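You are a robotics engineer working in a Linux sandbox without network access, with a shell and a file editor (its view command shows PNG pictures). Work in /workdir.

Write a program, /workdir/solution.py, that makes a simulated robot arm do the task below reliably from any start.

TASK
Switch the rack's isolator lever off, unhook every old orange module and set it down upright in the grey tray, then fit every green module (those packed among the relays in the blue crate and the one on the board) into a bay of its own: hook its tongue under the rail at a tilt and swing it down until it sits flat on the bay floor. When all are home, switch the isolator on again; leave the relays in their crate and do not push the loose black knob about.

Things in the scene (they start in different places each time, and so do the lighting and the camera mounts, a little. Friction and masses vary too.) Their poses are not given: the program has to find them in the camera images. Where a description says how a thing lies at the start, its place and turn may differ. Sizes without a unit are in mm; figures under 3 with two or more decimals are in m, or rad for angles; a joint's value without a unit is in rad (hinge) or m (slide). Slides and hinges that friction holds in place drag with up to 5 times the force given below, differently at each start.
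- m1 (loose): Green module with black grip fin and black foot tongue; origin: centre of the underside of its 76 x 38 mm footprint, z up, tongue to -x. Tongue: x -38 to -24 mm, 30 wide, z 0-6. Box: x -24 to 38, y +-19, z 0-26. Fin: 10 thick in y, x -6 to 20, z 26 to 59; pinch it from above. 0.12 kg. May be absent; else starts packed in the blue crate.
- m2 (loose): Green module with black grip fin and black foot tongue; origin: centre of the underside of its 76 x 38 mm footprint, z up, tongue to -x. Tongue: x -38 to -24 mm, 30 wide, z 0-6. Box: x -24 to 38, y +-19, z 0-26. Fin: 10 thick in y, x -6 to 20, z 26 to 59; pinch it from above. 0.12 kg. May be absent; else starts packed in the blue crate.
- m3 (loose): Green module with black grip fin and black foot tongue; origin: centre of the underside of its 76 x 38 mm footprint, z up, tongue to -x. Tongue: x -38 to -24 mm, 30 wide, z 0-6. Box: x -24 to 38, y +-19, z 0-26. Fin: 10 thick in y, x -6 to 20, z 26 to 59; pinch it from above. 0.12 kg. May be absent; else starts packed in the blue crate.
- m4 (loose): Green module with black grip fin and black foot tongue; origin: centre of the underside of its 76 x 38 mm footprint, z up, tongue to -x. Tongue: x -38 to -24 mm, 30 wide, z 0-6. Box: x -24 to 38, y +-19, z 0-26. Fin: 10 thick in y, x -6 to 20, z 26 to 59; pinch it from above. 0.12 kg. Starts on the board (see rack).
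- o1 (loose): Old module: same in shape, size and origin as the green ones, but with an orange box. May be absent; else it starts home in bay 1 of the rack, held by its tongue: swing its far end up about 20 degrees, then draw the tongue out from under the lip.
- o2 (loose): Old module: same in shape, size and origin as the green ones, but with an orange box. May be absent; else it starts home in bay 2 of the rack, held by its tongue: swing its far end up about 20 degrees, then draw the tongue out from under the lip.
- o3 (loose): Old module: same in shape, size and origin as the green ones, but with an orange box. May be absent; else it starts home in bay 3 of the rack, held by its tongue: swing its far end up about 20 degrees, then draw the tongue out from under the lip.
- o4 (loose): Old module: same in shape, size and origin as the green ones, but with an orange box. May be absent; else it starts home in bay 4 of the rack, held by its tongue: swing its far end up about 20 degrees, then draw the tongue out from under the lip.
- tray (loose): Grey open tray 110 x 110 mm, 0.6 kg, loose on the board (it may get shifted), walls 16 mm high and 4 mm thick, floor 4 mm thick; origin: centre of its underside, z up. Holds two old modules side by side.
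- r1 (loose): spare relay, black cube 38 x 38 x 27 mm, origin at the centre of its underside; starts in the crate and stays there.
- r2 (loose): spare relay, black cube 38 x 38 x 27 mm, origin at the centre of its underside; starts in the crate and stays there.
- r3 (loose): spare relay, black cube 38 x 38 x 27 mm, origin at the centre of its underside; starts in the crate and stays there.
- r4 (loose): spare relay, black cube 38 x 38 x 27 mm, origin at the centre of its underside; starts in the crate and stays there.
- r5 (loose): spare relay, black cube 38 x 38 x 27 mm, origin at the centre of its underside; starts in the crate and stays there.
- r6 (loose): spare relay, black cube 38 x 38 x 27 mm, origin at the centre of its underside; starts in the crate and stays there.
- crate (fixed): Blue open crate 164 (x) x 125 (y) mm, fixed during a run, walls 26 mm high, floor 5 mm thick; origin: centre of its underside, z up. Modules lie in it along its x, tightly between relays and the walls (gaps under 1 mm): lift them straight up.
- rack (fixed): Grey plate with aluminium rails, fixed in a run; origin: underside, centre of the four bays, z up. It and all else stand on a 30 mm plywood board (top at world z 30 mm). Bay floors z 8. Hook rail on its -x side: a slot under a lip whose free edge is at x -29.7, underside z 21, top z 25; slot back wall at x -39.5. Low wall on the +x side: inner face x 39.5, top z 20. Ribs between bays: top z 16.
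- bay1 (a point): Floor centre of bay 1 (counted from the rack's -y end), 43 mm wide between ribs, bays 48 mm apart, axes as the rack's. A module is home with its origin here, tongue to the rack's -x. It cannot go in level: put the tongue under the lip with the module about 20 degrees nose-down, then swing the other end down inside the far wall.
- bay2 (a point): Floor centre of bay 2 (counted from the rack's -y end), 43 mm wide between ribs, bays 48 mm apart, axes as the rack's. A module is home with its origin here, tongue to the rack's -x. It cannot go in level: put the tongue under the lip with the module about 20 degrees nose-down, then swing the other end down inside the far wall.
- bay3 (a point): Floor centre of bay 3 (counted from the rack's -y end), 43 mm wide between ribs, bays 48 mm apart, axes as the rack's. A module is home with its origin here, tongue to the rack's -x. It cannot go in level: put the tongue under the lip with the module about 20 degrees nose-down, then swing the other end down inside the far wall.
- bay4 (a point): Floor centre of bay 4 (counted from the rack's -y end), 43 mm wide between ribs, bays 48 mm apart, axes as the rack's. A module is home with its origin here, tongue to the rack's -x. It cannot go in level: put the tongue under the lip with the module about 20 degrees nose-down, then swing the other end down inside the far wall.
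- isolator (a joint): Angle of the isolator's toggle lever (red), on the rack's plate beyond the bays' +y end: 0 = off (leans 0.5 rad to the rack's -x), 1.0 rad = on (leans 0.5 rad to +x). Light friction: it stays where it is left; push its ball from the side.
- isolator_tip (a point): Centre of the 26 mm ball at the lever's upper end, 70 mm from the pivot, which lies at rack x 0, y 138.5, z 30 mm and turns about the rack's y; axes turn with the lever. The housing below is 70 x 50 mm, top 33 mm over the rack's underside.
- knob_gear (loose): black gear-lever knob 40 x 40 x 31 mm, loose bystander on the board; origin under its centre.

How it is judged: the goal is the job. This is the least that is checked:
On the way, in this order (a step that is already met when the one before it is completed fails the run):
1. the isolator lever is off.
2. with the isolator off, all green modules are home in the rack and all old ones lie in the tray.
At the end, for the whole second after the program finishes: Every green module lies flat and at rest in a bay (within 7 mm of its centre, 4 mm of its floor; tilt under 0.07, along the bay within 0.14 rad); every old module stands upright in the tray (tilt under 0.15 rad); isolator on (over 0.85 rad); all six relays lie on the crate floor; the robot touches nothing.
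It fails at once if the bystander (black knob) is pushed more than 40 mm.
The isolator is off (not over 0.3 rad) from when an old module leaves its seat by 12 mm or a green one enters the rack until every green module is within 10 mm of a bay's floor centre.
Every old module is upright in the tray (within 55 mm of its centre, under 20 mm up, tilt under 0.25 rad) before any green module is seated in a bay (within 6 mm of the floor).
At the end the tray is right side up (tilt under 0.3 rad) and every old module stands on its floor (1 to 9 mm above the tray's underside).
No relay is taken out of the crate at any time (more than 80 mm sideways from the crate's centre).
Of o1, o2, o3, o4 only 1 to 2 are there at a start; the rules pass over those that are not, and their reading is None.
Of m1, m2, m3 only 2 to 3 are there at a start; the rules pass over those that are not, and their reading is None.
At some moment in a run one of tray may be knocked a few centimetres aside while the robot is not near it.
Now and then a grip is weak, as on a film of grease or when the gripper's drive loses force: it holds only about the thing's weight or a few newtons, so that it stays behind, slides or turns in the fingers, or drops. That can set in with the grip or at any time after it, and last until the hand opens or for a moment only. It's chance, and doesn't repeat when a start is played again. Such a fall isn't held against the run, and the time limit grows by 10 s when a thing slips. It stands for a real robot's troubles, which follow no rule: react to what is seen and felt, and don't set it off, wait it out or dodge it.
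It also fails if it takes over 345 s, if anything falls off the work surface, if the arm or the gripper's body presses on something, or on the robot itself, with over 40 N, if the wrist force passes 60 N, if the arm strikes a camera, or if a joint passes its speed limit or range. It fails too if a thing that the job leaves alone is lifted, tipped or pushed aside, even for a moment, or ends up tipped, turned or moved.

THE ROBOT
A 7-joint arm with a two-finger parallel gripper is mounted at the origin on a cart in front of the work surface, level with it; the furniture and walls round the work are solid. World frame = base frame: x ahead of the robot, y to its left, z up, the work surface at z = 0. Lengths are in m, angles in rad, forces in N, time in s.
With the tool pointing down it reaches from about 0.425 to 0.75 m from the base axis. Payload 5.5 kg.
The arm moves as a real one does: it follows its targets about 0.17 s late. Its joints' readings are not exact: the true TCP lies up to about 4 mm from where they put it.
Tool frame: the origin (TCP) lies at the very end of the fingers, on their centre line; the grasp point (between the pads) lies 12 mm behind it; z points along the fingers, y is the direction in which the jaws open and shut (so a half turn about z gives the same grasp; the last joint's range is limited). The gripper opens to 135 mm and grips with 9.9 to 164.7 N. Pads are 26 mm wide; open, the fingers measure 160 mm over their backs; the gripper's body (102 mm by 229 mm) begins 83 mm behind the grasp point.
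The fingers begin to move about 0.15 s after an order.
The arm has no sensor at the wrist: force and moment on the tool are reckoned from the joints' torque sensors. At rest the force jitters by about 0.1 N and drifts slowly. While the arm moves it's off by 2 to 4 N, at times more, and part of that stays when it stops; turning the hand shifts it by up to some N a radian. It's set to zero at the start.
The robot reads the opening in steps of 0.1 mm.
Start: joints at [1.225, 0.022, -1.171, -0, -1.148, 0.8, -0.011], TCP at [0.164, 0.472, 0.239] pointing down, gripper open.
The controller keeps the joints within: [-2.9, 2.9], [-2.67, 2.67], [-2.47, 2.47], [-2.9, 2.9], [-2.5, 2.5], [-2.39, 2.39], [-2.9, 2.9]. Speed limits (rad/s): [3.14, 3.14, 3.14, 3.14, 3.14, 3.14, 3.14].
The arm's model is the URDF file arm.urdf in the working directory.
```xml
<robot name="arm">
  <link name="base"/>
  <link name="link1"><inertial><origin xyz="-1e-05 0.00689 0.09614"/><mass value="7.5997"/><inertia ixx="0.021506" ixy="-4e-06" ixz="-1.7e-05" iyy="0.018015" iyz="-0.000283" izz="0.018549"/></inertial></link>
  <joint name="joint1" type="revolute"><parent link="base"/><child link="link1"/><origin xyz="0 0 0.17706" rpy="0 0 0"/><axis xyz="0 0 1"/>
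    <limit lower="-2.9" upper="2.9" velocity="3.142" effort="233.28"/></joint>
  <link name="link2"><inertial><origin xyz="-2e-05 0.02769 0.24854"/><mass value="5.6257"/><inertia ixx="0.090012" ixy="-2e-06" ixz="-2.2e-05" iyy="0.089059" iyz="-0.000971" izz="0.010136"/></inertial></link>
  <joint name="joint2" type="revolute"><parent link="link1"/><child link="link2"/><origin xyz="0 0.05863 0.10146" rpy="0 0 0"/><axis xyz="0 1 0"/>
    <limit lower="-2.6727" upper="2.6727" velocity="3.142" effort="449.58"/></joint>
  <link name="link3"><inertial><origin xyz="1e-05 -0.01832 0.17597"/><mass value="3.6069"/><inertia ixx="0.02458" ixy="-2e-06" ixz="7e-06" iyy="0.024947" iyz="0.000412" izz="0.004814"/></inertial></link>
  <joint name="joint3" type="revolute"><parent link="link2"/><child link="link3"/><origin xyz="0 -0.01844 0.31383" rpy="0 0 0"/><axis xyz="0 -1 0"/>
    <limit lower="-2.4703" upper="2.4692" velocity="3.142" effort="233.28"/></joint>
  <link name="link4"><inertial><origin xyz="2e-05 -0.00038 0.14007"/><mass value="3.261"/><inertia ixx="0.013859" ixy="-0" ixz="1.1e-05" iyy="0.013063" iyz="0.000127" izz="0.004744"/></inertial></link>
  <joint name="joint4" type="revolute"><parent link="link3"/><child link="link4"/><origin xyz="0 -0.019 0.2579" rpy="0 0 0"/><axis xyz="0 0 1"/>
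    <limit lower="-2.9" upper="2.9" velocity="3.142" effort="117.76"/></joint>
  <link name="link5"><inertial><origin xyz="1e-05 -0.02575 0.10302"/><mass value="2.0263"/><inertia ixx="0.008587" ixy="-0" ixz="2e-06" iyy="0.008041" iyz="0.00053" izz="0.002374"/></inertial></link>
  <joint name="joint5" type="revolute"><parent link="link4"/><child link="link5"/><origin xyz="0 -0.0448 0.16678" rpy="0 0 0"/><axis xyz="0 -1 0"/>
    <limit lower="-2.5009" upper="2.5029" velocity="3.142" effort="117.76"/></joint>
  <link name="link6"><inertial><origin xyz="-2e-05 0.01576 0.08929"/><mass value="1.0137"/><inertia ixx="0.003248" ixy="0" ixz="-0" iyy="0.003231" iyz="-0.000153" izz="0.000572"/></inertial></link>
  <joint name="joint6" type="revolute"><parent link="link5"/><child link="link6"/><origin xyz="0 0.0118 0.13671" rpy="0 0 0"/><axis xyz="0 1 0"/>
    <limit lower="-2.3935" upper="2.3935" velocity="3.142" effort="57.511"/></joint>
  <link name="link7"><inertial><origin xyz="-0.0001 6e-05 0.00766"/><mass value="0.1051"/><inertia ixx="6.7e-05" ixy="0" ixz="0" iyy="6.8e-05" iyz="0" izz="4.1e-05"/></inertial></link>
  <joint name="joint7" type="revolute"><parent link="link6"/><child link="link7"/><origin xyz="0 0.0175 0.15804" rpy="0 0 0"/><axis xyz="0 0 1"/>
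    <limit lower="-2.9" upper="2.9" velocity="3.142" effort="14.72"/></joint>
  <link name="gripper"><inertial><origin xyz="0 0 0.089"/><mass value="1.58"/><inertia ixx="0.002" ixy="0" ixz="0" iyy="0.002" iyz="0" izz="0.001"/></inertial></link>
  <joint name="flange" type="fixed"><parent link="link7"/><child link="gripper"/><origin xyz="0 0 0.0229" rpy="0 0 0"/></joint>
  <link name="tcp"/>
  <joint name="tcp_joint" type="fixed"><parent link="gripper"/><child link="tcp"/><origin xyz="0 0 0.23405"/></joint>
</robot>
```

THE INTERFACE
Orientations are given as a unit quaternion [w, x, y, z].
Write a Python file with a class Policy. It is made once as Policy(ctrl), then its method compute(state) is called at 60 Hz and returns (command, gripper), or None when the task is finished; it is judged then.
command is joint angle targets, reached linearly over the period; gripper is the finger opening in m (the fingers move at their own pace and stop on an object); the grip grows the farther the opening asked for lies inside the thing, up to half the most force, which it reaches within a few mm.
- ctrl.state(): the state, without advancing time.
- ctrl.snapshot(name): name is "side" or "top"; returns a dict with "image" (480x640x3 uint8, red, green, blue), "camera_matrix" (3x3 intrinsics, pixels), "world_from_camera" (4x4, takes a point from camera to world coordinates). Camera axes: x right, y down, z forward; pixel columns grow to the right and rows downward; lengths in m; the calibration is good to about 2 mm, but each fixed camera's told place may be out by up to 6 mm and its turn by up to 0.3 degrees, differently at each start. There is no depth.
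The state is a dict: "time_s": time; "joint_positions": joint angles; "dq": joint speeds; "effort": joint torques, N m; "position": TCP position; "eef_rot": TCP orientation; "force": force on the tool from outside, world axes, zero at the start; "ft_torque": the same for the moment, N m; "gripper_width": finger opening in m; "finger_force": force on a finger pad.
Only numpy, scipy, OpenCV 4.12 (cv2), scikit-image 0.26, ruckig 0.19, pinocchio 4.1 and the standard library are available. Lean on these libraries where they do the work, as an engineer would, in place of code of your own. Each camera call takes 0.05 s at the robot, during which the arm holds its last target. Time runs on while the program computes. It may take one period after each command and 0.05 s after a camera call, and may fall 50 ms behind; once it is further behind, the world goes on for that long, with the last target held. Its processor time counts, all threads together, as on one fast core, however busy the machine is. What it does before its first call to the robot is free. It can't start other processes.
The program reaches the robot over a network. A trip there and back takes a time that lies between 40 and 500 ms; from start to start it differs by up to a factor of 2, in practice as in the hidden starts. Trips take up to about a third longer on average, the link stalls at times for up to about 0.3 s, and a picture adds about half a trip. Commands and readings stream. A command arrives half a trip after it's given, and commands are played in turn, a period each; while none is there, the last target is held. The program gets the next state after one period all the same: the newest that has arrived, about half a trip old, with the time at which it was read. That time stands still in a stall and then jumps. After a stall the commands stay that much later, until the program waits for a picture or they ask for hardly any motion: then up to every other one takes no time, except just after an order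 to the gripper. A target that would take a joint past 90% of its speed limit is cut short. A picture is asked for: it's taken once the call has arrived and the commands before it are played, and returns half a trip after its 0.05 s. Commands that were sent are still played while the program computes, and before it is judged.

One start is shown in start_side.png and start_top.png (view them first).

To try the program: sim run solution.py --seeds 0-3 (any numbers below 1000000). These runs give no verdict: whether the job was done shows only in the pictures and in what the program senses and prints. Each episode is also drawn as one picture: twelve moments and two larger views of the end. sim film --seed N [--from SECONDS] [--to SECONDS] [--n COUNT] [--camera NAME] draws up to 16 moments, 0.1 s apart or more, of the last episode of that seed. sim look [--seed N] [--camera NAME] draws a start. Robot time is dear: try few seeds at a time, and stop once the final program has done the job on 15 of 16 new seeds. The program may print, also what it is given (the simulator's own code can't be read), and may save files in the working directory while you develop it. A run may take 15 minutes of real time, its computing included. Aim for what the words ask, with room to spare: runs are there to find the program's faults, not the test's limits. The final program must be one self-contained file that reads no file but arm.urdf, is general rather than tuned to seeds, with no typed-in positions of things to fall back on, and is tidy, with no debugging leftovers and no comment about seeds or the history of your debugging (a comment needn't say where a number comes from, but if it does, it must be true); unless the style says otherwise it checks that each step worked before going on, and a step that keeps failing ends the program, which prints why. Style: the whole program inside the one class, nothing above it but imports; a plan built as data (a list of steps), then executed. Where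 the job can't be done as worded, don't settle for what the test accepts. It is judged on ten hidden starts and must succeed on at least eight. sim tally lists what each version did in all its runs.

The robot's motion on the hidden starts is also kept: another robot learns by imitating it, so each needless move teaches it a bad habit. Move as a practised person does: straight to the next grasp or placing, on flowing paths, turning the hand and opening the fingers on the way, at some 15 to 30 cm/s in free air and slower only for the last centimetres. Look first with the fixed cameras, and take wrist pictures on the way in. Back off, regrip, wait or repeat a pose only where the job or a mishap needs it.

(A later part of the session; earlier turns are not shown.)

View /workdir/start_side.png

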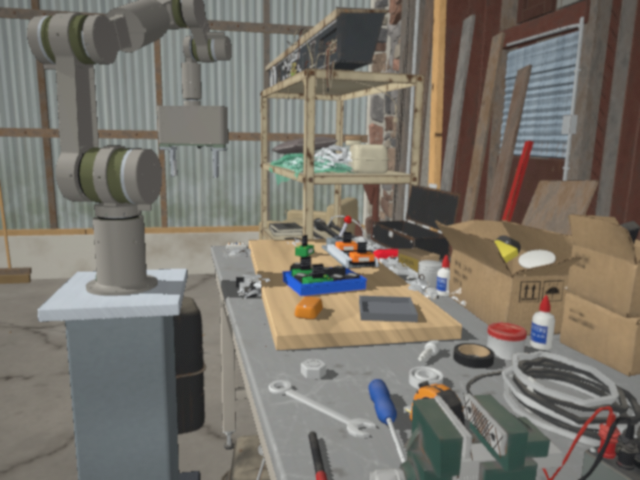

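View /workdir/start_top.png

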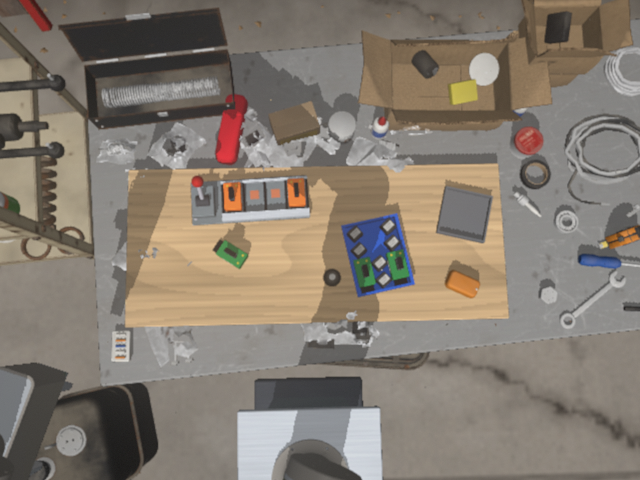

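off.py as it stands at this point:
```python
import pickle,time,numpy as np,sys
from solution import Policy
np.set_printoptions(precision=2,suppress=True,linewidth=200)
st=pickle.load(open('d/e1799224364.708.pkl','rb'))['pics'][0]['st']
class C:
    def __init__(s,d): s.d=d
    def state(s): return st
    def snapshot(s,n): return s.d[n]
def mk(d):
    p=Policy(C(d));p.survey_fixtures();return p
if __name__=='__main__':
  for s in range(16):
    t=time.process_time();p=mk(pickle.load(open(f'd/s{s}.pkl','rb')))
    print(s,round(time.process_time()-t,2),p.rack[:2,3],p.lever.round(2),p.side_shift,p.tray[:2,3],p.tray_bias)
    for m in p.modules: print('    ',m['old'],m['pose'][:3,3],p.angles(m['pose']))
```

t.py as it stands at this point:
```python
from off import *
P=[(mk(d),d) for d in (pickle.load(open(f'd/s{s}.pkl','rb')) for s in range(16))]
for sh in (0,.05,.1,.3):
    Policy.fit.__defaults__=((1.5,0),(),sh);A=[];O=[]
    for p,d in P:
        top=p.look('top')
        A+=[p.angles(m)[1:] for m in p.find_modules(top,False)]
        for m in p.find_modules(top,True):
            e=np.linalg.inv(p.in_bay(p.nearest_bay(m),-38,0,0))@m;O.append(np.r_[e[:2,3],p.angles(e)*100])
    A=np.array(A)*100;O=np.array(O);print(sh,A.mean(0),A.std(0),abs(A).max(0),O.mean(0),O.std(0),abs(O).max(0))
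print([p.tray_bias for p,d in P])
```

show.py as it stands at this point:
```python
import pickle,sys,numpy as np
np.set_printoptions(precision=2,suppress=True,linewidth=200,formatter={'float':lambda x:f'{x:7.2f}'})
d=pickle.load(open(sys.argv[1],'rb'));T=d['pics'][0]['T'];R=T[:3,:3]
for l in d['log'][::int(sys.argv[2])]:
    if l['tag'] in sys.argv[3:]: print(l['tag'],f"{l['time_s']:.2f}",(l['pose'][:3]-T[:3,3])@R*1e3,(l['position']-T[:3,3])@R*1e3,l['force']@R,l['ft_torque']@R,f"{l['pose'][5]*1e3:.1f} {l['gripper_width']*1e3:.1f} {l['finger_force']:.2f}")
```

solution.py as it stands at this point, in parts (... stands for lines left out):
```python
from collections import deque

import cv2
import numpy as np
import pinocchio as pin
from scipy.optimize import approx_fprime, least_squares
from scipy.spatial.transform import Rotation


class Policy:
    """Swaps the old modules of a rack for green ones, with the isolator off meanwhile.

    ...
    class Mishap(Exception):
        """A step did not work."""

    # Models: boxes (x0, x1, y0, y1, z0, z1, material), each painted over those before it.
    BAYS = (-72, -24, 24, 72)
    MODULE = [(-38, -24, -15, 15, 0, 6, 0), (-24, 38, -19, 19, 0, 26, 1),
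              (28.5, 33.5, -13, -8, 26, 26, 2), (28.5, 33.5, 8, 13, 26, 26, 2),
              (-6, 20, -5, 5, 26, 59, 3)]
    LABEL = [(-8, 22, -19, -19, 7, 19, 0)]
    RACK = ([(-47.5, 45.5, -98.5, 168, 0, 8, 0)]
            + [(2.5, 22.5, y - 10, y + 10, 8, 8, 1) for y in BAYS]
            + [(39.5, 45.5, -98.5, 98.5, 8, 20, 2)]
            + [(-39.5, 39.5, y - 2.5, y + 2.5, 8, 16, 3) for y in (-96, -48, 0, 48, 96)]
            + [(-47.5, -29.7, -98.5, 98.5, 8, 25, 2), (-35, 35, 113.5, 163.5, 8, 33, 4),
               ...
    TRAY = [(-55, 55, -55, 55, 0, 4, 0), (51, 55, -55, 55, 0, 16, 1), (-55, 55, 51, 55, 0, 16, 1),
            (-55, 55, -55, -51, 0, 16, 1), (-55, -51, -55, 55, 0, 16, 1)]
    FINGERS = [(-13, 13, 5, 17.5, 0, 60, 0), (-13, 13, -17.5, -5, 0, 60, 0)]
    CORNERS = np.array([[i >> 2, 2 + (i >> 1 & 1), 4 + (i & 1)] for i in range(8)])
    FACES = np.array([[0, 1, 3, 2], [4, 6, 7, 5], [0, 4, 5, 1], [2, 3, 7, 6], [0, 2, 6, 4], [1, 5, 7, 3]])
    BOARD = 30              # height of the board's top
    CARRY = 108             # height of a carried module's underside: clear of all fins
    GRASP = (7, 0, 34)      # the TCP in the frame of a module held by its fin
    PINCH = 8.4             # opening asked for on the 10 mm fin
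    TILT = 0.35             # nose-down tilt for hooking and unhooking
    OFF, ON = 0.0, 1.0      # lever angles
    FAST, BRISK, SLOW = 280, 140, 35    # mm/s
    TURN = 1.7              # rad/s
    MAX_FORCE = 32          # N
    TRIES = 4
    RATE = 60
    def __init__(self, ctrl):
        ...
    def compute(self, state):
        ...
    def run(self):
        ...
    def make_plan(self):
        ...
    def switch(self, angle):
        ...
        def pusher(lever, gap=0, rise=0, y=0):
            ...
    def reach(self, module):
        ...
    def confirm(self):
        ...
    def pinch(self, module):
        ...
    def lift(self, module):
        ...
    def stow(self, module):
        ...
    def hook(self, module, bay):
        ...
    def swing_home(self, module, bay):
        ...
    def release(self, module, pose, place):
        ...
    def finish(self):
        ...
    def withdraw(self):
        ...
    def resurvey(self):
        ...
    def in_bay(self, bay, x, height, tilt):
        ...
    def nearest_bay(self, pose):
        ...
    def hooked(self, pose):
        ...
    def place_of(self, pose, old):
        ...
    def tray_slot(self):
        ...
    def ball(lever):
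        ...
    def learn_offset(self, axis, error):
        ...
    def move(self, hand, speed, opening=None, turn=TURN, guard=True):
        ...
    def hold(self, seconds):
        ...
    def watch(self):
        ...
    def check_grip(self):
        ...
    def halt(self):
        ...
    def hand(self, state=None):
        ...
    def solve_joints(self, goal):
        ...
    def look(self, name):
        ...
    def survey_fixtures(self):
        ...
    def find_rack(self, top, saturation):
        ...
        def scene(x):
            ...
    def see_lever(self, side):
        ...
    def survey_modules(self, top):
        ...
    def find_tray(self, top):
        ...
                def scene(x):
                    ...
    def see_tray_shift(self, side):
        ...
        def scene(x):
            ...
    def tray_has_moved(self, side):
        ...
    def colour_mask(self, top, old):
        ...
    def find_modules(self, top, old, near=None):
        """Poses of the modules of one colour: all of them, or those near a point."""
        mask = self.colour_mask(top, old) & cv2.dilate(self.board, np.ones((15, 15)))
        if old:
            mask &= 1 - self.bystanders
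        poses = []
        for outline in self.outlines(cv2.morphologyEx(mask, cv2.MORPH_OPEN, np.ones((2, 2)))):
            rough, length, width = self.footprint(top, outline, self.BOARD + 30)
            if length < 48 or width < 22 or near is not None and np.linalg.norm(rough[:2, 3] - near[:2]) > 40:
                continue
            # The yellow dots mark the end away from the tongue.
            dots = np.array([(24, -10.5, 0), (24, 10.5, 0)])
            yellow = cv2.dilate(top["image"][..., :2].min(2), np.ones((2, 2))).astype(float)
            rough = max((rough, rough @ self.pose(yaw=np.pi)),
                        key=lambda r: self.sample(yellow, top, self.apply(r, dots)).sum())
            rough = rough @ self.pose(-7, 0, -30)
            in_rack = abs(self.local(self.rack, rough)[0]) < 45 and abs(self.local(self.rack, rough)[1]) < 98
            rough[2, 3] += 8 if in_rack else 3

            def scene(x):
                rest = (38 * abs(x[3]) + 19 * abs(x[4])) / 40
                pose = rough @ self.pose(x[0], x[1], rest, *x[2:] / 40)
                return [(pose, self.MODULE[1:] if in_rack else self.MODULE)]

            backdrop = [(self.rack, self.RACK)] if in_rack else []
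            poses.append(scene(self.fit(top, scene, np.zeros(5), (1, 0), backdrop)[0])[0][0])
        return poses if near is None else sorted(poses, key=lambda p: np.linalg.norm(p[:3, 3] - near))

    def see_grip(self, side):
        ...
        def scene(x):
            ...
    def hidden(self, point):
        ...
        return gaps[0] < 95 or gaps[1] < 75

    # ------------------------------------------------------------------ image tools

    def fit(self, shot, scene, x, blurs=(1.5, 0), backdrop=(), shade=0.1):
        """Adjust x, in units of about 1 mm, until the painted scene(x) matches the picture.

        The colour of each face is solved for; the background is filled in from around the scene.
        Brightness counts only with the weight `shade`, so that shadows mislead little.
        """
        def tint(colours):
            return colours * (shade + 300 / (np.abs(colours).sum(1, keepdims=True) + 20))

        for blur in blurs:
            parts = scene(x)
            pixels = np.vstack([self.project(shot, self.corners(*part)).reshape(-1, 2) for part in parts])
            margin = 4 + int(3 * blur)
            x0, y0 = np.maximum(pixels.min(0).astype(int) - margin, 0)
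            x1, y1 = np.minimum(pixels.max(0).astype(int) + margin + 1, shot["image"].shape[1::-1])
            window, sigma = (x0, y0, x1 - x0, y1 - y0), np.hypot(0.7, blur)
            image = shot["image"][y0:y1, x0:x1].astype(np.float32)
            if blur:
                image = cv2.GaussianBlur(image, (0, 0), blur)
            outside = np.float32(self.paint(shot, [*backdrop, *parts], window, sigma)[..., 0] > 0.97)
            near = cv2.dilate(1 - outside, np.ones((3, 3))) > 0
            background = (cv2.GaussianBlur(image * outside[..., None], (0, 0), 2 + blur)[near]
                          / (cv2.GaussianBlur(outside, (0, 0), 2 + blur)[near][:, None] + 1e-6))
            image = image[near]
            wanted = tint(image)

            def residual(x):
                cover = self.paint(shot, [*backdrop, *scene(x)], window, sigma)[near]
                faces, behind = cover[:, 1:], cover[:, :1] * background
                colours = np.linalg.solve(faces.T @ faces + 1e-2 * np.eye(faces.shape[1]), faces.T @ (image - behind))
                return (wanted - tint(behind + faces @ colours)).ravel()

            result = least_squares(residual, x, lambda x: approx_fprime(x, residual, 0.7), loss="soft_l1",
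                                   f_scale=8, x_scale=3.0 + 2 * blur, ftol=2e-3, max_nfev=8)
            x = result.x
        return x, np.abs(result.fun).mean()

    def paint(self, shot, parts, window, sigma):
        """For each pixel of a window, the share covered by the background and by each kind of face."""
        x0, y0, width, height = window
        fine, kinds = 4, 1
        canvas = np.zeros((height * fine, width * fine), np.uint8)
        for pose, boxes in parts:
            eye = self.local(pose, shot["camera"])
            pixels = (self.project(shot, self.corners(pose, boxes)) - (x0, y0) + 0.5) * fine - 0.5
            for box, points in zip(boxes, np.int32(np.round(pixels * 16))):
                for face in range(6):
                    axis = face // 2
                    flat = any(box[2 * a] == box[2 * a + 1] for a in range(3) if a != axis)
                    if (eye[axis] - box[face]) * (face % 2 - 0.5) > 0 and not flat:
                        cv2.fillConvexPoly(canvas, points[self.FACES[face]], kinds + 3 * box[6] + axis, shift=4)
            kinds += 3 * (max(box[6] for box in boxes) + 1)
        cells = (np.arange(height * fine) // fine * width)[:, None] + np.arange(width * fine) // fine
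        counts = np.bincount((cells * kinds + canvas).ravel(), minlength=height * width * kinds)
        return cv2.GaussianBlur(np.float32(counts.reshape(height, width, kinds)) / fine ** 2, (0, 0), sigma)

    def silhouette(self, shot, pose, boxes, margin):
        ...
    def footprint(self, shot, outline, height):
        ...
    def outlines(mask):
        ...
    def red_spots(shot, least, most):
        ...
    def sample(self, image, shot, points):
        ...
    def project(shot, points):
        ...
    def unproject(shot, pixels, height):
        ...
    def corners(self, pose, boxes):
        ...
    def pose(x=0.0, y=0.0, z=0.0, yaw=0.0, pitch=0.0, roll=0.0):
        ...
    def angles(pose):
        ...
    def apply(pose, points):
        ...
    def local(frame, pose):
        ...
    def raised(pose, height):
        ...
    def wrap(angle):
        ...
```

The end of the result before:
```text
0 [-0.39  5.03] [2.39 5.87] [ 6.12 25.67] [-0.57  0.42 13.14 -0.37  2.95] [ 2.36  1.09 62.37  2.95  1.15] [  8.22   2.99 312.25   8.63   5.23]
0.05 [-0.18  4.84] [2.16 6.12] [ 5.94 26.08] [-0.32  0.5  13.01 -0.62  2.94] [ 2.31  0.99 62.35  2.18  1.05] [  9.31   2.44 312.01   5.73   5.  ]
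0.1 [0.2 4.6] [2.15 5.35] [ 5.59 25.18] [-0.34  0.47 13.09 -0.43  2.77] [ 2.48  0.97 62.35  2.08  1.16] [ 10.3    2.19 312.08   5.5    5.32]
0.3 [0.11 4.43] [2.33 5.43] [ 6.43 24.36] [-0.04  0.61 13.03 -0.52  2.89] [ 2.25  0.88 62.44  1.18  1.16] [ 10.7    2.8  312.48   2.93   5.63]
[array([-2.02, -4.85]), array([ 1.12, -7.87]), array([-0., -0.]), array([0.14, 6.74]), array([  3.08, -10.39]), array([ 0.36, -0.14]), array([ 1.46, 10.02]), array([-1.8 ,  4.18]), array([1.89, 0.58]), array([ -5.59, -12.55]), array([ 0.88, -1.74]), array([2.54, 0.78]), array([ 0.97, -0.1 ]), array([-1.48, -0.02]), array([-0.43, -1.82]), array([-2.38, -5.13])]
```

```bash
cd /workdir; cat > vis.py <<'E'
from off import *
import cv2
def draw(p,shot,parts,z=8,m=8,size=None):
    uv=np.vstack([p.project(shot,p.corners(*q)).reshape(-1,2) for q in parts]);c=((uv.min(0)+uv.max(0))/2).astype(int);h=size or int((uv.max(0)-uv.min(0)).max()/2+m)
    x0,y0=c-h;I=cv2.resize(shot['image'][y0:y0+2*h,x0:x0+2*h,::-1],None,fx=z,fy=z,interpolation=cv2.INTER_CUBIC);J=I.copy()
    for T,B in parts:
        eye=p.local(T,shot['camera'])
        for b,pts in zip(B,(p.project(shot,p.corners(T,B))-(x0,y0)+.5)*z-.5):
            for f in range(6):
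                if (eye[f//2]-b[f])*(f%2-.5)>0: cv2.polylines(J,[pts[p.FACES[f]].round().astype(np.int32)],True,(255,0,255),1)
    return np.hstack([I,J])
def sheet(o,n,f='pics/m.png'):
    o=o+[o[0]*0]*(-len(o)%n);cv2.imwrite(f,np.vstack([np.hstack(o[i:i+n]) for i in range(0,len(o),n)]))
E
cat > t.py <<'E'
from vis import *
o=[]
for s in (0,2,11,6):
    p=mk(pickle.load(open(f'd/s{s}.pkl','rb')));top=p.look('top')
    for m in p.modules[-3:]: o.append(draw(p,top,[(m['pose'],p.MODULE)],size=20))
sheet(o,3)
E
OMP_NUM_THREADS=1 python t.py
```

View /workdir/pics/m.png

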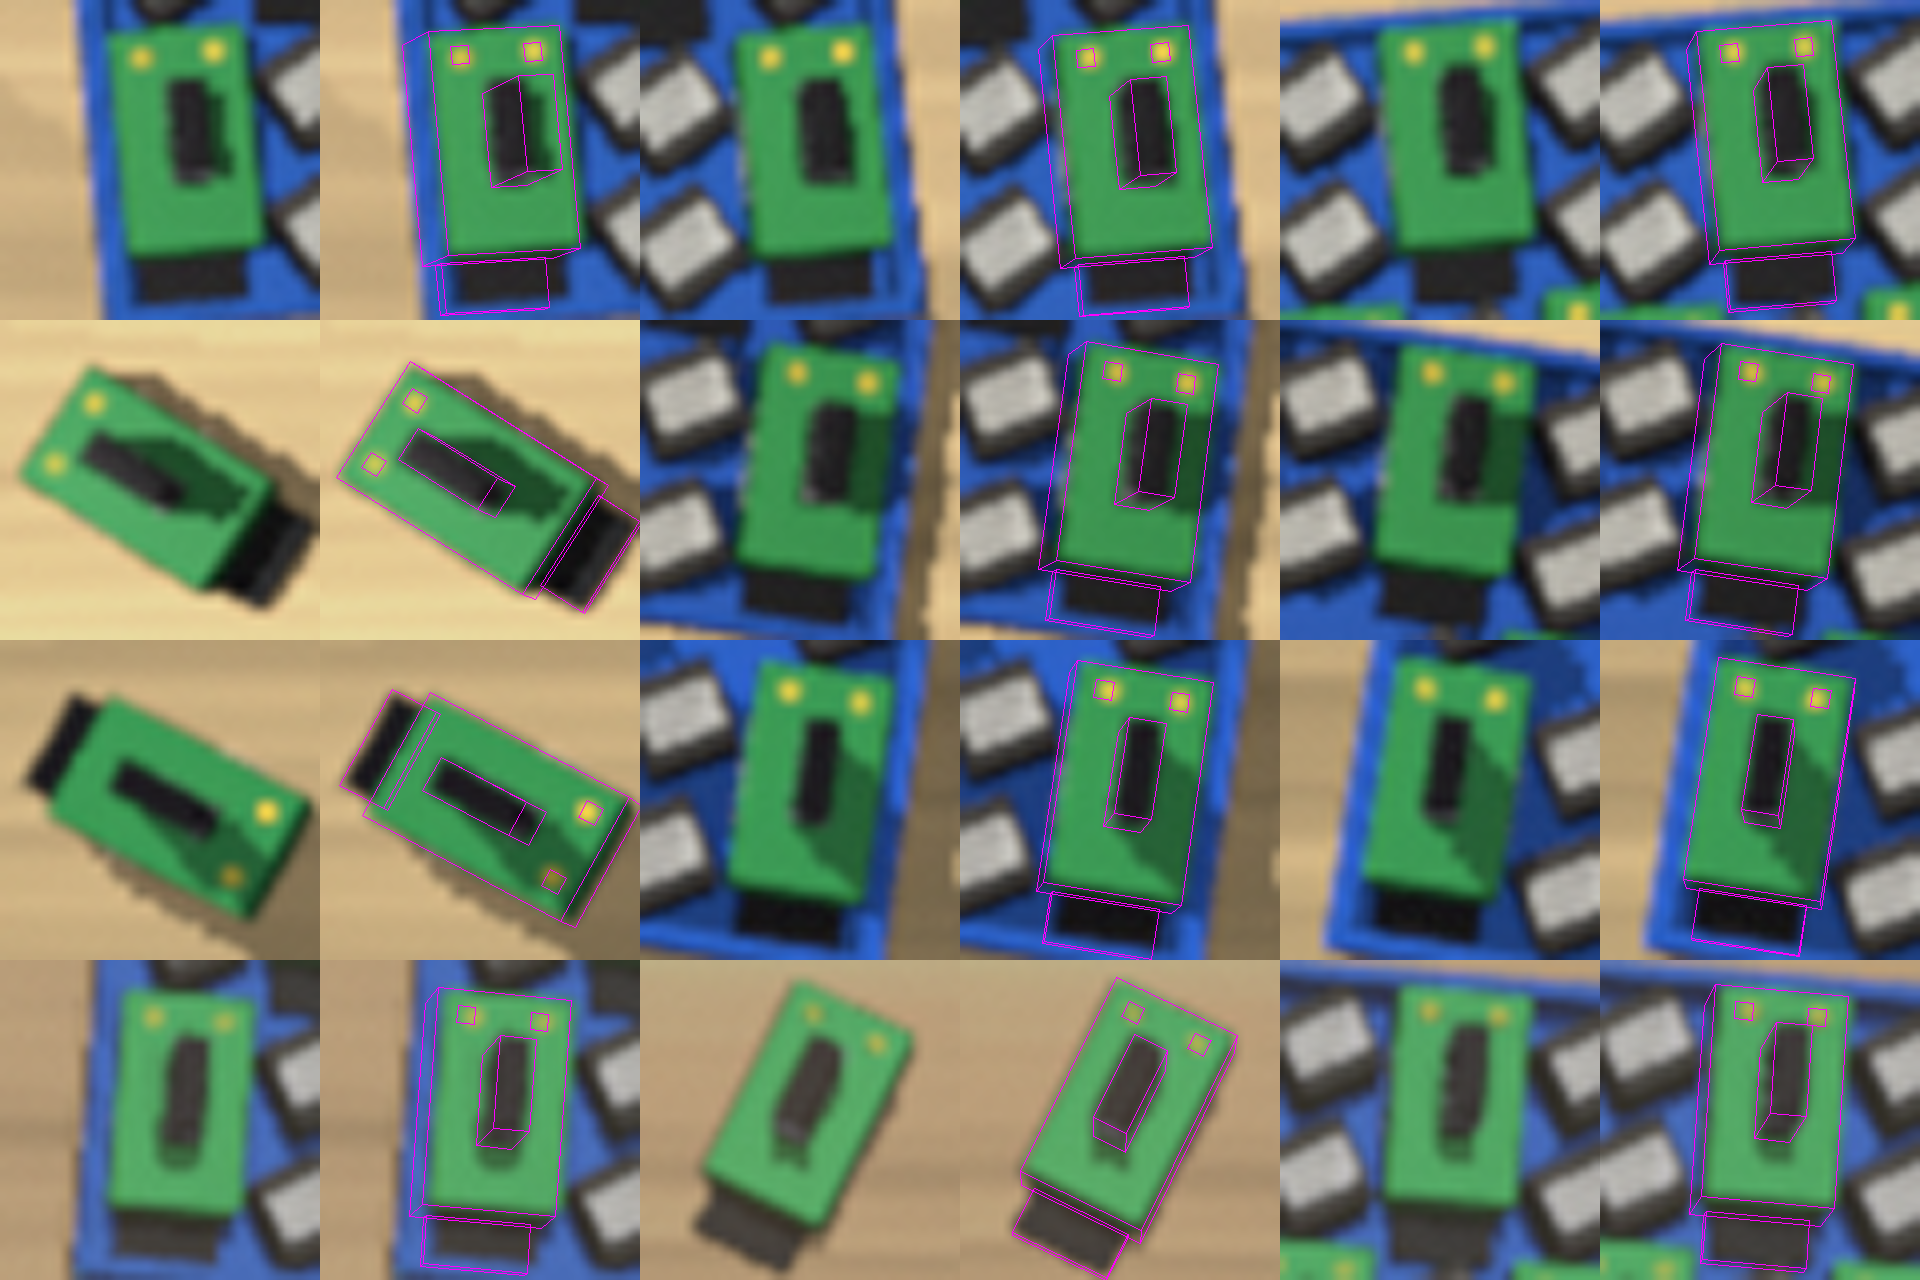

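```bash
cd /workdir; python - <<'E'
s=open('solution.py').read()
def R(a,b):
    global s
    assert s.count(a)==1,a
    s=s.replace(a,b)
R("(-6, 20, -5, 5, 26, 59, 3)]","(-6, 20, -5, 5, 26, 59, 0)]")
R("The colour of each face","The colour of each material")
R('the share covered by the background and by each kind of face."""','the share of the background and the lit share of each material."""')
R("        fine, kinds = 4, 1\n","        fine, light = 4, [np.ones((1, 1))]\n")
R("            eye = self.local(pose, shot[\"camera\"])\n","            eye, first = self.local(pose, shot[\"camera\"]), 3 * len(light) - 2\n")
R("kinds + 3 * box[6]","first + 3 * box[6]")
R("            kinds += 3 * (max(box[6] for box in boxes) + 1)\n","            light += [0.5 + 0.5 * np.abs(pose[2, :3, None])] * (max(box[6] for box in boxes) + 1)\n        kinds = 3 * len(light) - 2\n")
R("        return cv2.GaussianBlur(np.float32(counts.reshape(height, width, kinds)) / fine ** 2, (0, 0), sigma)","        shares = counts.reshape(-1, kinds) @ block_diag(*light) / fine ** 2\n        return cv2.GaussianBlur(np.float32(shares).reshape(height, width, -1), (0, 0), sigma)")
R("from scipy.optimize","from scipy.linalg import block_diag\nfrom scipy.optimize")
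R('''            dots = np.array([(24, -10.5, 0), (24, 10.5, 0)])
            yellow = cv2.dilate(top["image"][..., :2].min(2), np.ones((2, 2))).astype(float)
''','''            dots = np.array([(x, y, 0) for x in (22, 24, 26) for y in (-12, -10, -8, 8, 10, 12)])
            red, green, blue = np.float32(top["image"]).transpose(2, 0, 1)
            yellow = (np.minimum(red, green) - blue) / (np.maximum(red, green) + 20)
''')
R("self.sample(yellow, top, self.apply(r, dots)).sum())","np.sort(self.sample(yellow, top, self.apply(r, dots)))[-6:].sum())")
open('solution.py','w').write(s)
E
cat > t.py <<'E'
from off import *
P=[(mk(d),d) for d in (pickle.load(open(f'd/s{s}.pkl','rb')) for s in range(16))]
print(np.array([p.rack[:2,3] for p,d in P]).T)
for sh in (0,.1,.3):
    Policy.fit.__defaults__=((1.5,0),(),sh);A=[];O=[]
    for p,d in P:
        top=p.look('top')
        A+=[p.angles(m)[1:] for m in p.find_modules(top,False)]
        for m in p.find_modules(top,True):
            e=np.linalg.inv(p.in_bay(p.nearest_bay(m),-38,0,0))@m;O.append(np.r_[e[:2,3],p.angles(e)*100])
    A=np.array(A)*100;O=np.array(O);print(sh,A.mean(0),A.std(0),abs(A).max(0),O.mean(0),O.std(0),abs(O).max(0))
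print([p.tray_bias for p,d in P])
E
OMP_NUM_THREADS=1 python t.py
```

```text
[[589.78 543.56 582.35 610.14 578.65 587.35 497.53 599.84 459.96 613.75 492.11 570.73 587.19 586.94 570.32 550.14]
 [134.02 165.76  27.31 105.45 197.44 109.54 220.92 137.4  169.99 160.38 193.46 192.14 134.06 183.35  53.34 216.46]]
0 [-6.26 -2.37] [3.87 3.17] [14.97  8.09] [-0.1   1.14  0.02 -2.61  4.54] [0.35 0.5  0.52 1.38 1.98] [0.84 2.5  1.3  5.17 8.55]
0.1 [-6.02 -2.23] [3.54 2.93] [15.29  6.45] [-0.2   1.13  0.2  -1.9   4.44] [0.26 0.55 0.44 0.9  1.93] [0.87 2.87 0.82 3.37 8.17]
0.3 [-4.72 -1.91] [3.16 2.35] [15.48  5.83] [-0.41  0.92  0.22 -0.67  3.43] [0.37 0.42 0.47 1.08 1.8 ] [1.46 1.79 1.33 2.8  6.54]
[array([-1.91, -5.95]), array([  1.71, -10.02]), array([-1.96, -4.08]), array([-0.98,  4.88]), array([  1.93, -11.87]), array([ 0.2 , -1.42]), array([0.28, 9.37]), array([-1.65,  7.85]), array([ 1.21, -1.  ]), array([ -4.63, -11.64]), array([ 0.21, -3.65]), array([3.05, 0.46]), array([ 3.37, -1.35]), array([-2.83, -2.23]), array([-0.12, -5.05]), array([-1.14, -6.26])]
```

```bash
cd /workdir; python - <<'E'
s=open('solution.py').read()
def R(a,b):
    global s
    assert s.count(a)==1,a
    s=s.replace(a,b)
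R("0.5 + 0.5 * np.abs","0.42 + 0.58 * np.abs")
R('''            poses.append(scene(self.fit(top, scene, np.zeros(5), (1, 0), backdrop)[0])[0][0])''','''            x = self.fit(top, scene, np.zeros(5), (1, 0), backdrop)[0]
            if not in_rack and np.abs(x[3:]).max() < 8:
                x = np.r_[self.fit(top, lambda x: scene(np.r_[x, 0, 0]), x[:3], (0,))[0], 0, 0]
            poses.append(scene(x)[0][0])''')
open('solution.py','w').write(s)
E
cat > wrap.txt <<'E'

import pickle, time
_P = Policy
class Policy(_P):
    def __init__(s, ctrl):
        s.L=[]; s.pics=[]; s.tag='start'; s.notes=[]
        super().__init__(ctrl)
        for n in 'switch reach confirm pinch lift stow hook swing_home finish withdraw resurvey'.split(): s._wrap(n)
    def _wrap(s,n):
        f=getattr(s,n)
        def g(*a):
            old=s.tag; s.tag=n
            r = yield from f(*a)
            s.tag=old
            return r
        g.__name__=n; setattr(s,n,g)
    def look(s,n):
        r=super().look(n); s.pics.append(dict(name=n,shot=r,state=s.state,tag=s.tag,offset=s.offset.copy(),q=s.q.copy(),tray=getattr(s,'tray',None),mods=[dict(m) for m in getattr(s,'modules',[])])); return r
    def learn_offset(s,a,e):
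        print(f'  offset axis {a}: {e:.1f}'); super().learn_offset(a,e)
    def see_grip(s,side,*a):
        g=super().see_grip(side,*a); print(f"  {s.state['time_s']:.1f} grip",(g[:3,3]-s.GRASP).round(1),s.angles(g)[1].round(3)); return g
    def see_tray_shift(s,side):
        r=super().see_tray_shift(side); print('  tray shift',r.round(1)); return r
    def place_of(s,pose,old):
        r=super().place_of(pose,old)
        if s.tag!='start':
            e=np.linalg.inv(s.tray if old else s.in_bay(s.nearest_bay(pose),-38,0,0))@pose
            print(f"  {s.state['time_s']:.1f} place",old,r,e[:3,3].round(1),s.angles(e).round(2))
        return r
    def compute(s,st):
        try: r=super().compute(st)
        except Exception:
            import traceback; traceback.print_exc(); print(traceback.format_exc()); r=None
        if r is None:
            f=f'd/r{time.time():.3f}.pkl'; pickle.dump(dict(L=s.L,pics=s.pics,rack=getattr(s,'rack',None)),open(f,'wb')); print(f); return None
        s.L.append((s.tag,st['time_s'],s.kernel@np.array(s.trail),st['position']*1000,st['force'],st['ft_torque'],s.opening,st['gripper_width']*1000,st['finger_force'],s.offset.copy(),st['joint_positions'],st['eef_rot']))
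        return r
E
cat > go.sh <<'E'
cat solution.py wrap.txt $2 > dev.py; sim run dev.py --seeds $1 > o.txt
python - <<'P'
import re,os
t=open('o.txt').read()
for b in re.split(r'(?m)^(?=seed \d+: )',t):
    m=re.match(r'seed (\d+): .*?(d/r[\d.]+pkl)',b,re.S)
    if m: os.rename(m[2],f'd/run{m[1]}.pkl')
print(re.sub(r'(?m)^\s*d/r.*\n','',t))
P
E
bash go.sh 0-1
```

```text
seed 0: ran (11.87 s, 0.52 s of it while the program computed)
  peaks (forces smoothed over 0.04 s; joint_speed as a share of its limit): {'wrist_N': 42.51, 'joint_speed': 0.45}
  printed:
      tray shift [-2.9 -6.5]
      offset axis 0: -6.0
      offset axis 1: -2.3
    10.2 s, lift: the hand met a force of 32 N
    10.2 s, withdraw: the hand met a force of 38 N
    10.2 s, withdraw: the hand met a force of 51 N
    10.2 s, withdraw: the hand met a force of 45 N
    10.2 s, withdraw: the hand met a force of 43 N
    Stopped: withdraw failed 4 times
seed 1: ran (28.33 s, 0.5 s of it while the program computed)
  peaks (forces smoothed over 0.04 s; joint_speed as a share of its limit): {'wrist_N': 57.66, 'joint_speed': 0.67}
  printed:
      tray shift [-0. -0.]
      offset axis 0: 1.5
      offset axis 1: -9.1
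      tray shift [ -0.1 -10.4]
    The tray has been moved
      20.6 place True tray [-1.4  1.6  3. ] [-1.56  0.    0.  ]
      24.1 grip [-1.3 -0.   0.4] 0.057
    26.7 s, swing_home: the hand met a force of 38 N
    26.7 s, withdraw: the hand met a force of 43 N
    26.7 s, withdraw: the hand met a force of 43 N
    26.7 s, withdraw: the hand met a force of 47 N
    26.8 s, withdraw: the hand met a force of 49 N
    Stopped: withdraw failed 4 times
seed 0 drawn, picture: /workdir/pics/film_23_0.png
seed 1 drawn, picture: /workdir/pics/film_23_1.png
2 run
```

```bash
cd /workdir; cat > show.py <<'E'
import pickle,sys,numpy as np
from scipy.spatial.transform import Rotation as Rot
np.set_printoptions(linewidth=200,formatter={'float':lambda x:f'{x:6.1f}'})
d=pickle.load(open(f'd/run{sys.argv[1]}.pkl','rb'));T=d['rack'];R=T[:3,:3]
for tag,t,g,p,f,m,o,w,ff,off,q,e in d['L'][::int(sys.argv[4]) if len(sys.argv)>4 else 5]:
    H=R.T@Rot.from_quat(e,scalar_first=True).as_matrix()*(-1,1,-1);a=Rot.from_matrix(H).as_euler('ZYX',degrees=True)
    if float(sys.argv[2])<t<float(sys.argv[3]): print(f"{tag[:7]:7} {t:.2f}",(g[:3]-off-T[:3,3])@R,f'{np.degrees(g[4]):5.1f}',(p-off-T[:3,3])@R,a,f@R,f"{o:.1f} {w:.1f} {ff:.1f}")
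E
python show.py 0 8 11 3; python show.py 1 24.5 28 4
```

View /workdir/pics/film_23_1.png

```text
pinch   8.04 [   7.0   24.0   42.0]   0.0 [   7.4   24.2   43.2] [  -0.0   -0.1    0.1] [   5.2   -2.0   -0.1] 30.6 36.0 0.0
pinch   8.09 [   7.0   24.0   42.0]   0.0 [   7.4   24.2   43.2] [  -0.0   -0.1    0.1] [   5.2   -2.0   -0.1] 29.7 36.0 0.0
pinch   8.14 [   7.0   24.0   42.0]   0.0 [   7.4   24.2   43.2] [  -0.0   -0.1    0.1] [   5.2   -2.0   -0.0] 28.8 36.0 0.0
pinch   8.21 [   7.0   24.0   42.0]   0.0 [   7.4   24.2   43.2] [  -0.0   -0.1    0.1] [   5.2   -2.1   -0.0] 27.9 35.6 0.0
pinch   8.26 [   7.0   24.0   42.0]   0.0 [   7.3   24.2   43.2] [  -0.0   -0.1    0.1] [   5.2   -2.1   -0.0] 27.0 35.0 0.0
pinch   8.31 [   7.0   24.0   42.0]   0.0 [   7.4   24.2   43.2] [  -0.0   -0.1    0.1] [   5.1   -2.1    0.0] 26.1 34.2 0.0
pinch   8.35 [   7.0   24.0   42.0]   0.0 [   7.3   24.2   43.2] [   0.0   -0.1    0.1] [   5.1   -2.2    0.1] 25.2 33.8 0.0
pinch   8.39 [   7.0   24.0   42.0]   0.0 [   7.4   24.2   43.2] [  -0.0   -0.1    0.1] [   5.1   -2.2   -0.0] 24.3 33.1 0.0
pinch   8.46 [   7.0   24.0   42.0]   0.0 [   7.3   24.2   43.2] [  -0.0   -0.1    0.1] [   5.2   -2.1    0.0] 23.4 32.0 0.0
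pinch   8.51 [   7.0   24.0   42.0]   0.0 [   7.3   24.2   43.2] [  -0.0   -0.1    0.1] [   5.2   -2.1   -0.0] 22.5 31.2 0.0
pinch   8.56 [   7.0   24.0   42.0]   0.0 [   7.4   24.2   43.2] [  -0.0   -0.1    0.1] [   5.2   -2.0    0.0] 21.6 30.3 0.0
pinch   8.60 [   7.0   24.0   42.0]   0.0 [   7.3   24.2   43.2] [  -0.0   -0.1    0.1] [   5.2   -2.1    0.0] 20.7 29.5 0.0
pinch   8.62 [   7.0   24.0   42.0]   0.0 [   7.3   24.2   43.2] [  -0.0   -0.1    0.1] [   5.2   -2.1   -0.0] 19.8 29.0 0.0
pinch   8.68 [   7.0   24.0   42.0]   0.0 [   7.4   24.2   43.2] [  -0.0   -0.1    0.1] [   4.7   -2.4    1.0] 18.9 28.2 0.0
pinch   8.75 [   7.0   24.0   42.0]   0.0 [   7.1   24.1   42.5] [  -0.0   -0.0    0.0] [   5.0   -2.1   -0.2] 18.0 26.8 0.0
pinch   8.81 [   7.0   24.0   42.0]   0.0 [   7.1   24.1   42.3] [  -0.0   -0.0    0.0] [   5.2   -2.2    0.0] 17.1 25.7 0.0
pinch   8.83 [   7.0   24.0   42.0]   0.0 [   7.0   24.1   42.2] [  -0.0   -0.0    0.0] [   5.0   -2.1    0.0] 16.2 25.3 0.0
pinch   8.88 [   7.0   24.0   42.0]   0.0 [   7.0   24.0   42.1] [  -0.0   -0.0    0.0] [   5.0   -2.1   -0.0] 15.3 24.6 0.0
pinch   8.95 [   7.0   24.0   42.0]   0.0 [   7.0   24.0   42.1] [  -0.0   -0.0    0.0] [   4.8   -2.3    0.2] 14.4 23.3 0.0
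pinch   9.00 [   7.0   24.0   42.0]   0.0 [   7.0   24.0   42.0] [   0.0    0.0    0.0] [   4.9   -2.4    0.2] 13.5 22.4 0.0
pinch   9.03 [   7.0   24.0   42.0]   0.0 [   7.0   24.0   42.0] [   0.0    0.0    0.0] [   4.9   -2.5    0.2] 12.6 21.7 0.0
pinch   9.07 [   7.0   24.0   42.0]   0.0 [   7.0   24.0   42.0] [  -0.0    0.0    0.0] [   4.8   -2.5    0.2] 11.7 20.9 0.0
pinch   9.14 [   7.0   24.0   42.0]   0.0 [   7.0   24.0   42.0] [  -0.0    0.0    0.0] [   4.8   -2.5    0.2] 10.8 19.8 0.0
pinch   9.19 [   7.0   24.0   42.0]   0.0 [   7.0   24.0   42.0] [  -0.0    0.0    0.0] [   4.8   -2.6    0.2] 9.9 18.8 0.0
pinch   9.25 [   7.0   24.0   42.0]   0.0 [   7.0   24.0   42.0] [   0.0    0.0    0.0] [   4.8   -2.5    0.2] 9.0 17.8 0.0
pinch   9.30 [   7.0   24.0   42.0]   0.0 [   7.0   24.0   42.0] [  -0.0    0.0    0.0] [   4.8   -2.5    0.2] 8.4 16.9 0.0
pinch   9.35 [   7.0   24.0   42.0]   0.0 [   7.0   24.0   42.0] [  -0.0    0.0    0.0] [   4.9   -2.5    0.2] 8.4 16.0 0.0
pinch   9.38 [   7.0   24.0   42.0]   0.0 [   7.0   24.0   42.0] [  -0.0    0.0    0.0] [   4.9   -2.5    0.2] 8.4 15.6 0.0
pinch   9.43 [   7.0   24.0   42.0]   0.0 [   7.0   24.0   42.0] [   0.0    0.0    0.0] [   4.8   -2.9    0.7] 8.4 14.7 0.3
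pinch   9.45 [   7.0   24.0   42.0]   0.0 [   7.0   24.0   42.0] [  -0.0    0.0    0.0] [   4.9   -2.9   -0.0] 8.4 14.2 0.1
pinch   9.56 [   7.0   24.0   42.0]   0.0 [   7.0   24.0   42.0] [  -0.0    0.0    0.0] [   4.9   -2.9    0.6] 8.4 12.2 0.3
pinch   9.61 [   7.0   26.3   42.0]   0.0 [   7.0   26.3   42.0] [  -0.0    0.0    0.0] [   4.8   -3.1    0.5] 8.4 11.3 0.3
pinch   9.65 [   7.0   26.2   42.0]   0.0 [   7.0   26.3   42.0] [  -0.0    0.0    0.0] [   4.8   -3.1    0.1] 8.4 10.7 0.1
pinch   9.68 [   7.0   25.8   42.0]   0.0 [   7.0   26.3   42.0] [  -0.0    0.0    0.0] [   4.7   -3.3    0.7] 8.4 10.1 0.3
lift    9.75 [   7.0   25.3   42.0]  -0.0 [   7.0   26.3   42.0] [  -0.0    0.0    0.0] [   4.9   -2.7    0.2] 8.4 9.8 58.0
lift    9.80 [   6.9   24.7   42.1]  -0.1 [   7.0   26.3   42.0] [  -0.0    0.0    0.0] [   4.9   -2.6    0.1] 8.4 9.8 58.8
lift    9.85 [   6.7   24.3   42.4]  -0.4 [   7.0   26.3   42.0] [  -0.0    0.0    0.0] [   4.9   -2.6    0.3] 8.4 9.8 58.8
lift    9.90 [   6.4   24.0   42.9]  -1.0 [   7.0   26.3   42.0] [   0.0    0.0    0.0] [   4.9   -2.6    0.3] 8.4 9.8 58.8
lift    9.94 [   5.8   24.0   43.6]  -2.0 [   7.0   26.3   42.0] [  -0.0    0.0    0.0] [   4.9   -2.6    0.3] 8.4 9.8 58.8
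lift    9.99 [   5.1   24.0   44.6]  -3.1 [   7.0   26.3   42.0] [   0.0    0.0    0.0] [   4.9   -2.7    0.3] 8.4 9.8 58.8
lift    10.06 [   4.3   24.0   45.6]  -4.3 [   7.0   26.3   42.0] [   0.0    0.0    0.0] [   4.9   -2.6    0.3] 8.4 9.8 58.8
lift    10.10 [   3.5   24.0   46.6]  -5.5 [   7.0   26.3   42.0] [  -0.0    0.0    0.0] [   4.9   -2.7    0.3] 8.4 9.8 58.8
lift    10.16 [   2.7   24.0   47.5]  -6.8 [   7.0   26.3   42.0] [   0.0    0.0    0.0] [   1.6    0.3   14.8] 8.4 9.8 58.9
withdra 10.20 [   7.0   26.2   41.9]   0.0 [   7.0   26.2   41.9] [   0.0    0.0    0.0] [  -2.8   -1.3   37.7] 26.0 9.8 58.8
hook    24.54 [   6.4   72.0   82.5] -17.2 [   7.5   72.3  119.8] [   0.0  -19.7   -0.1] [  -2.9    0.6   -0.6] 8.4 9.8 58.3
hook    24.61 [   6.2   72.0   77.1] -16.9 [   7.5   72.2  114.0] [   0.1  -19.3   -0.2] [  -2.7    1.7   -0.2] 8.4 9.8 58.3
hook    24.68 [   6.1   72.0   73.7] -16.8 [   7.6   71.1  106.6] [   0.2  -18.9   -0.4] [  -3.2    1.4    0.2] 8.4 9.8 58.3
hook    24.74 [   6.1   72.0   71.3] -16.8 [   7.2   71.2   98.2] [   0.2  -18.3   -0.3] [  -3.2    0.3   -1.1] 8.4 9.8 58.3
hook    24.81 [   6.0   72.0   69.0] -16.8 [   6.6   71.9   90.1] [   0.2  -17.7   -0.2] [  -2.8    0.6   -1.0] 8.4 9.8 58.3
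hook    24.88 [   6.0   72.0   66.6] -16.8 [   6.2   72.2   83.3] [   0.1  -17.3   -0.1] [  -2.4   -0.2   -0.7] 8.4 9.8 58.3
hook    24.94 [   5.9   72.0   64.3] -16.8 [   6.0   72.0   78.3] [   0.1  -17.1   -0.1] [  -2.0    1.5   -2.0] 8.4 9.8 58.3
hook    25.01 [   5.8   72.0   62.1] -16.8 [   6.1   71.9   74.7] [   0.0  -16.9   -0.1] [  -2.0    0.9   -1.3] 8.4 9.8 58.3
hook    25.06 [   5.6   72.0   60.1] -16.8 [   6.1   71.9   72.6] [   0.0  -16.9   -0.1] [  -2.7    0.8   -1.5] 8.4 9.8 58.3
hook    25.12 [   5.0   72.0   58.6] -16.8 [   6.1   71.8   70.0] [   0.0  -16.9   -0.0] [  -1.9    1.3   -0.3] 8.4 9.8 58.3
hook    25.19 [   4.0   72.0   57.6] -16.8 [   6.1   71.8   67.6] [   0.0  -16.8   -0.0] [  -2.6    1.3    0.3] 8.4 9.8 58.3
hook    25.27 [   2.9   72.0   57.1] -16.8 [   6.0   71.8   64.9] [   0.0  -16.8   -0.0] [  -2.6    1.8   -0.3] 8.4 9.8 58.3
hook    25.33 [   1.6   72.0   56.6] -16.8 [   5.9   71.9   62.7] [   0.1  -16.8   -0.0] [  -2.5    1.5   -0.8] 8.4 9.8 58.3
hook    25.40 [   0.4   72.0   56.4] -16.8 [   5.5   71.8   60.6] [   0.1  -16.8   -0.0] [  -3.1    1.0   -0.7] 8.4 9.8 58.3
hook    25.46 [  -1.0   72.0   56.3] -16.8 [   4.8   71.7   58.6] [   0.1  -16.7   -0.1] [  -2.4    0.9   -0.7] 8.4 9.8 58.3
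hook    25.54 [  -2.3   72.0   56.3] -16.8 [   3.2   71.2   55.6] [   0.1  -16.6   -0.1] [  -2.2    1.0   -1.8] 8.4 9.8 58.3
hook    25.61 [  -3.7   72.0   56.3] -16.8 [   2.9   71.1   54.8] [   0.0  -16.6   -0.1] [  -3.7   -0.3   13.2] 8.4 9.8 58.3
hook    25.68 [  -5.0   72.0   56.3] -16.8 [   2.7   71.1   54.9] [  -0.0  -16.7   -0.0] [  -1.3    0.1   11.7] 8.4 9.8 58.3
swing_h 25.74 [  -6.3   72.0   56.3] -16.8 [   2.4   71.0   55.0] [  -0.1  -16.8    0.0] [   1.1    0.3   10.3] 8.4 9.8 58.4
swing_h 25.81 [  -7.3   72.0   56.2] -16.6 [   1.7   70.9   55.0] [  -0.1  -16.9    0.1] [   0.9    2.0   10.2] 8.4 9.8 58.3
swing_h 25.88 [  -7.6   72.0   55.8] -16.0 [   0.6   70.6   55.1] [  -0.2  -16.9    0.1] [   0.9    2.3    9.9] 8.4 9.8 58.3
swing_h 25.93 [  -7.2   72.0   55.3] -15.0 [  -0.3   70.3   55.1] [  -0.2  -16.9    0.1] [   1.0    2.3    9.5] 8.4 9.8 58.3
swing_h 26.01 [  -6.4   72.0   54.6] -13.8 [  -1.4   70.3   55.1] [  -0.2  -16.9    0.1] [   0.8    0.6    8.6] 8.4 9.8 58.3
swing_h 26.07 [  -5.5   72.0   53.8] -12.5 [  -1.7   70.3   55.1] [  -0.2  -16.9    0.1] [   0.3    0.2    6.7] 8.4 9.8 58.3
swing_h 26.14 [  -4.6   72.0   53.0] -11.2 [  -1.6   70.4   55.2] [  -0.2  -16.9    0.1] [  -2.0   -1.9    4.7] 8.4 9.8 58.1
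swing_h 26.20 [  -3.7   72.0   52.2] -10.0 [  -1.4   71.6   55.0] [  -0.3  -16.6    0.2] [  -1.4    0.1    4.6] 8.4 9.8 58.3
swing_h 26.27 [  -2.8   72.0   51.4]  -8.7 [  -1.2   72.6   54.5] [  -0.1  -15.6    0.2] [  -0.8   -0.8    4.7] 8.4 9.8 58.3
swing_h 26.34 [  -1.9   72.0   50.5]  -7.4 [  -0.7   73.1   54.0] [  -0.1  -14.6    0.2] [  -0.6   -0.1    4.6] 8.4 9.8 58.3
swing_h 26.41 [  -1.0   72.0   49.7]  -6.2 [   0.1   73.2   53.3] [  -0.1  -13.4    0.2] [  -2.1   -1.4    5.6] 8.4 9.8 58.3
swing_h 26.47 [  -0.1   72.0   48.8]  -4.9 [   1.0   73.3   52.8] [  -0.1  -12.4    0.2] [  -2.2   -0.7    6.4] 8.4 9.8 58.3
swing_h 26.54 [   0.8   72.0   47.9]  -3.6 [   2.2   73.3   51.9] [  -0.1  -11.0    0.2] [  -1.6   -1.3    7.6] 8.4 9.8 58.3
swing_h 26.61 [   1.6   72.0   47.0]  -2.3 [   3.2   73.3   51.2] [  -0.1   -9.8    0.2] [  -1.5    0.3    9.6] 8.4 9.8 58.3
swing_h 26.68 [   2.5   72.0   46.0]  -1.1 [   3.7   73.3   50.8] [  -0.1   -8.4    0.2] [ -12.4   -0.3   27.8] 8.4 9.8 58.3
withdra 26.74 [   4.3   73.5   51.3]  -7.1 [   4.3   73.5   51.3] [  -0.1   -7.1    0.2] [ -19.8   -1.4   42.1] 26.0 9.8 58.3
```

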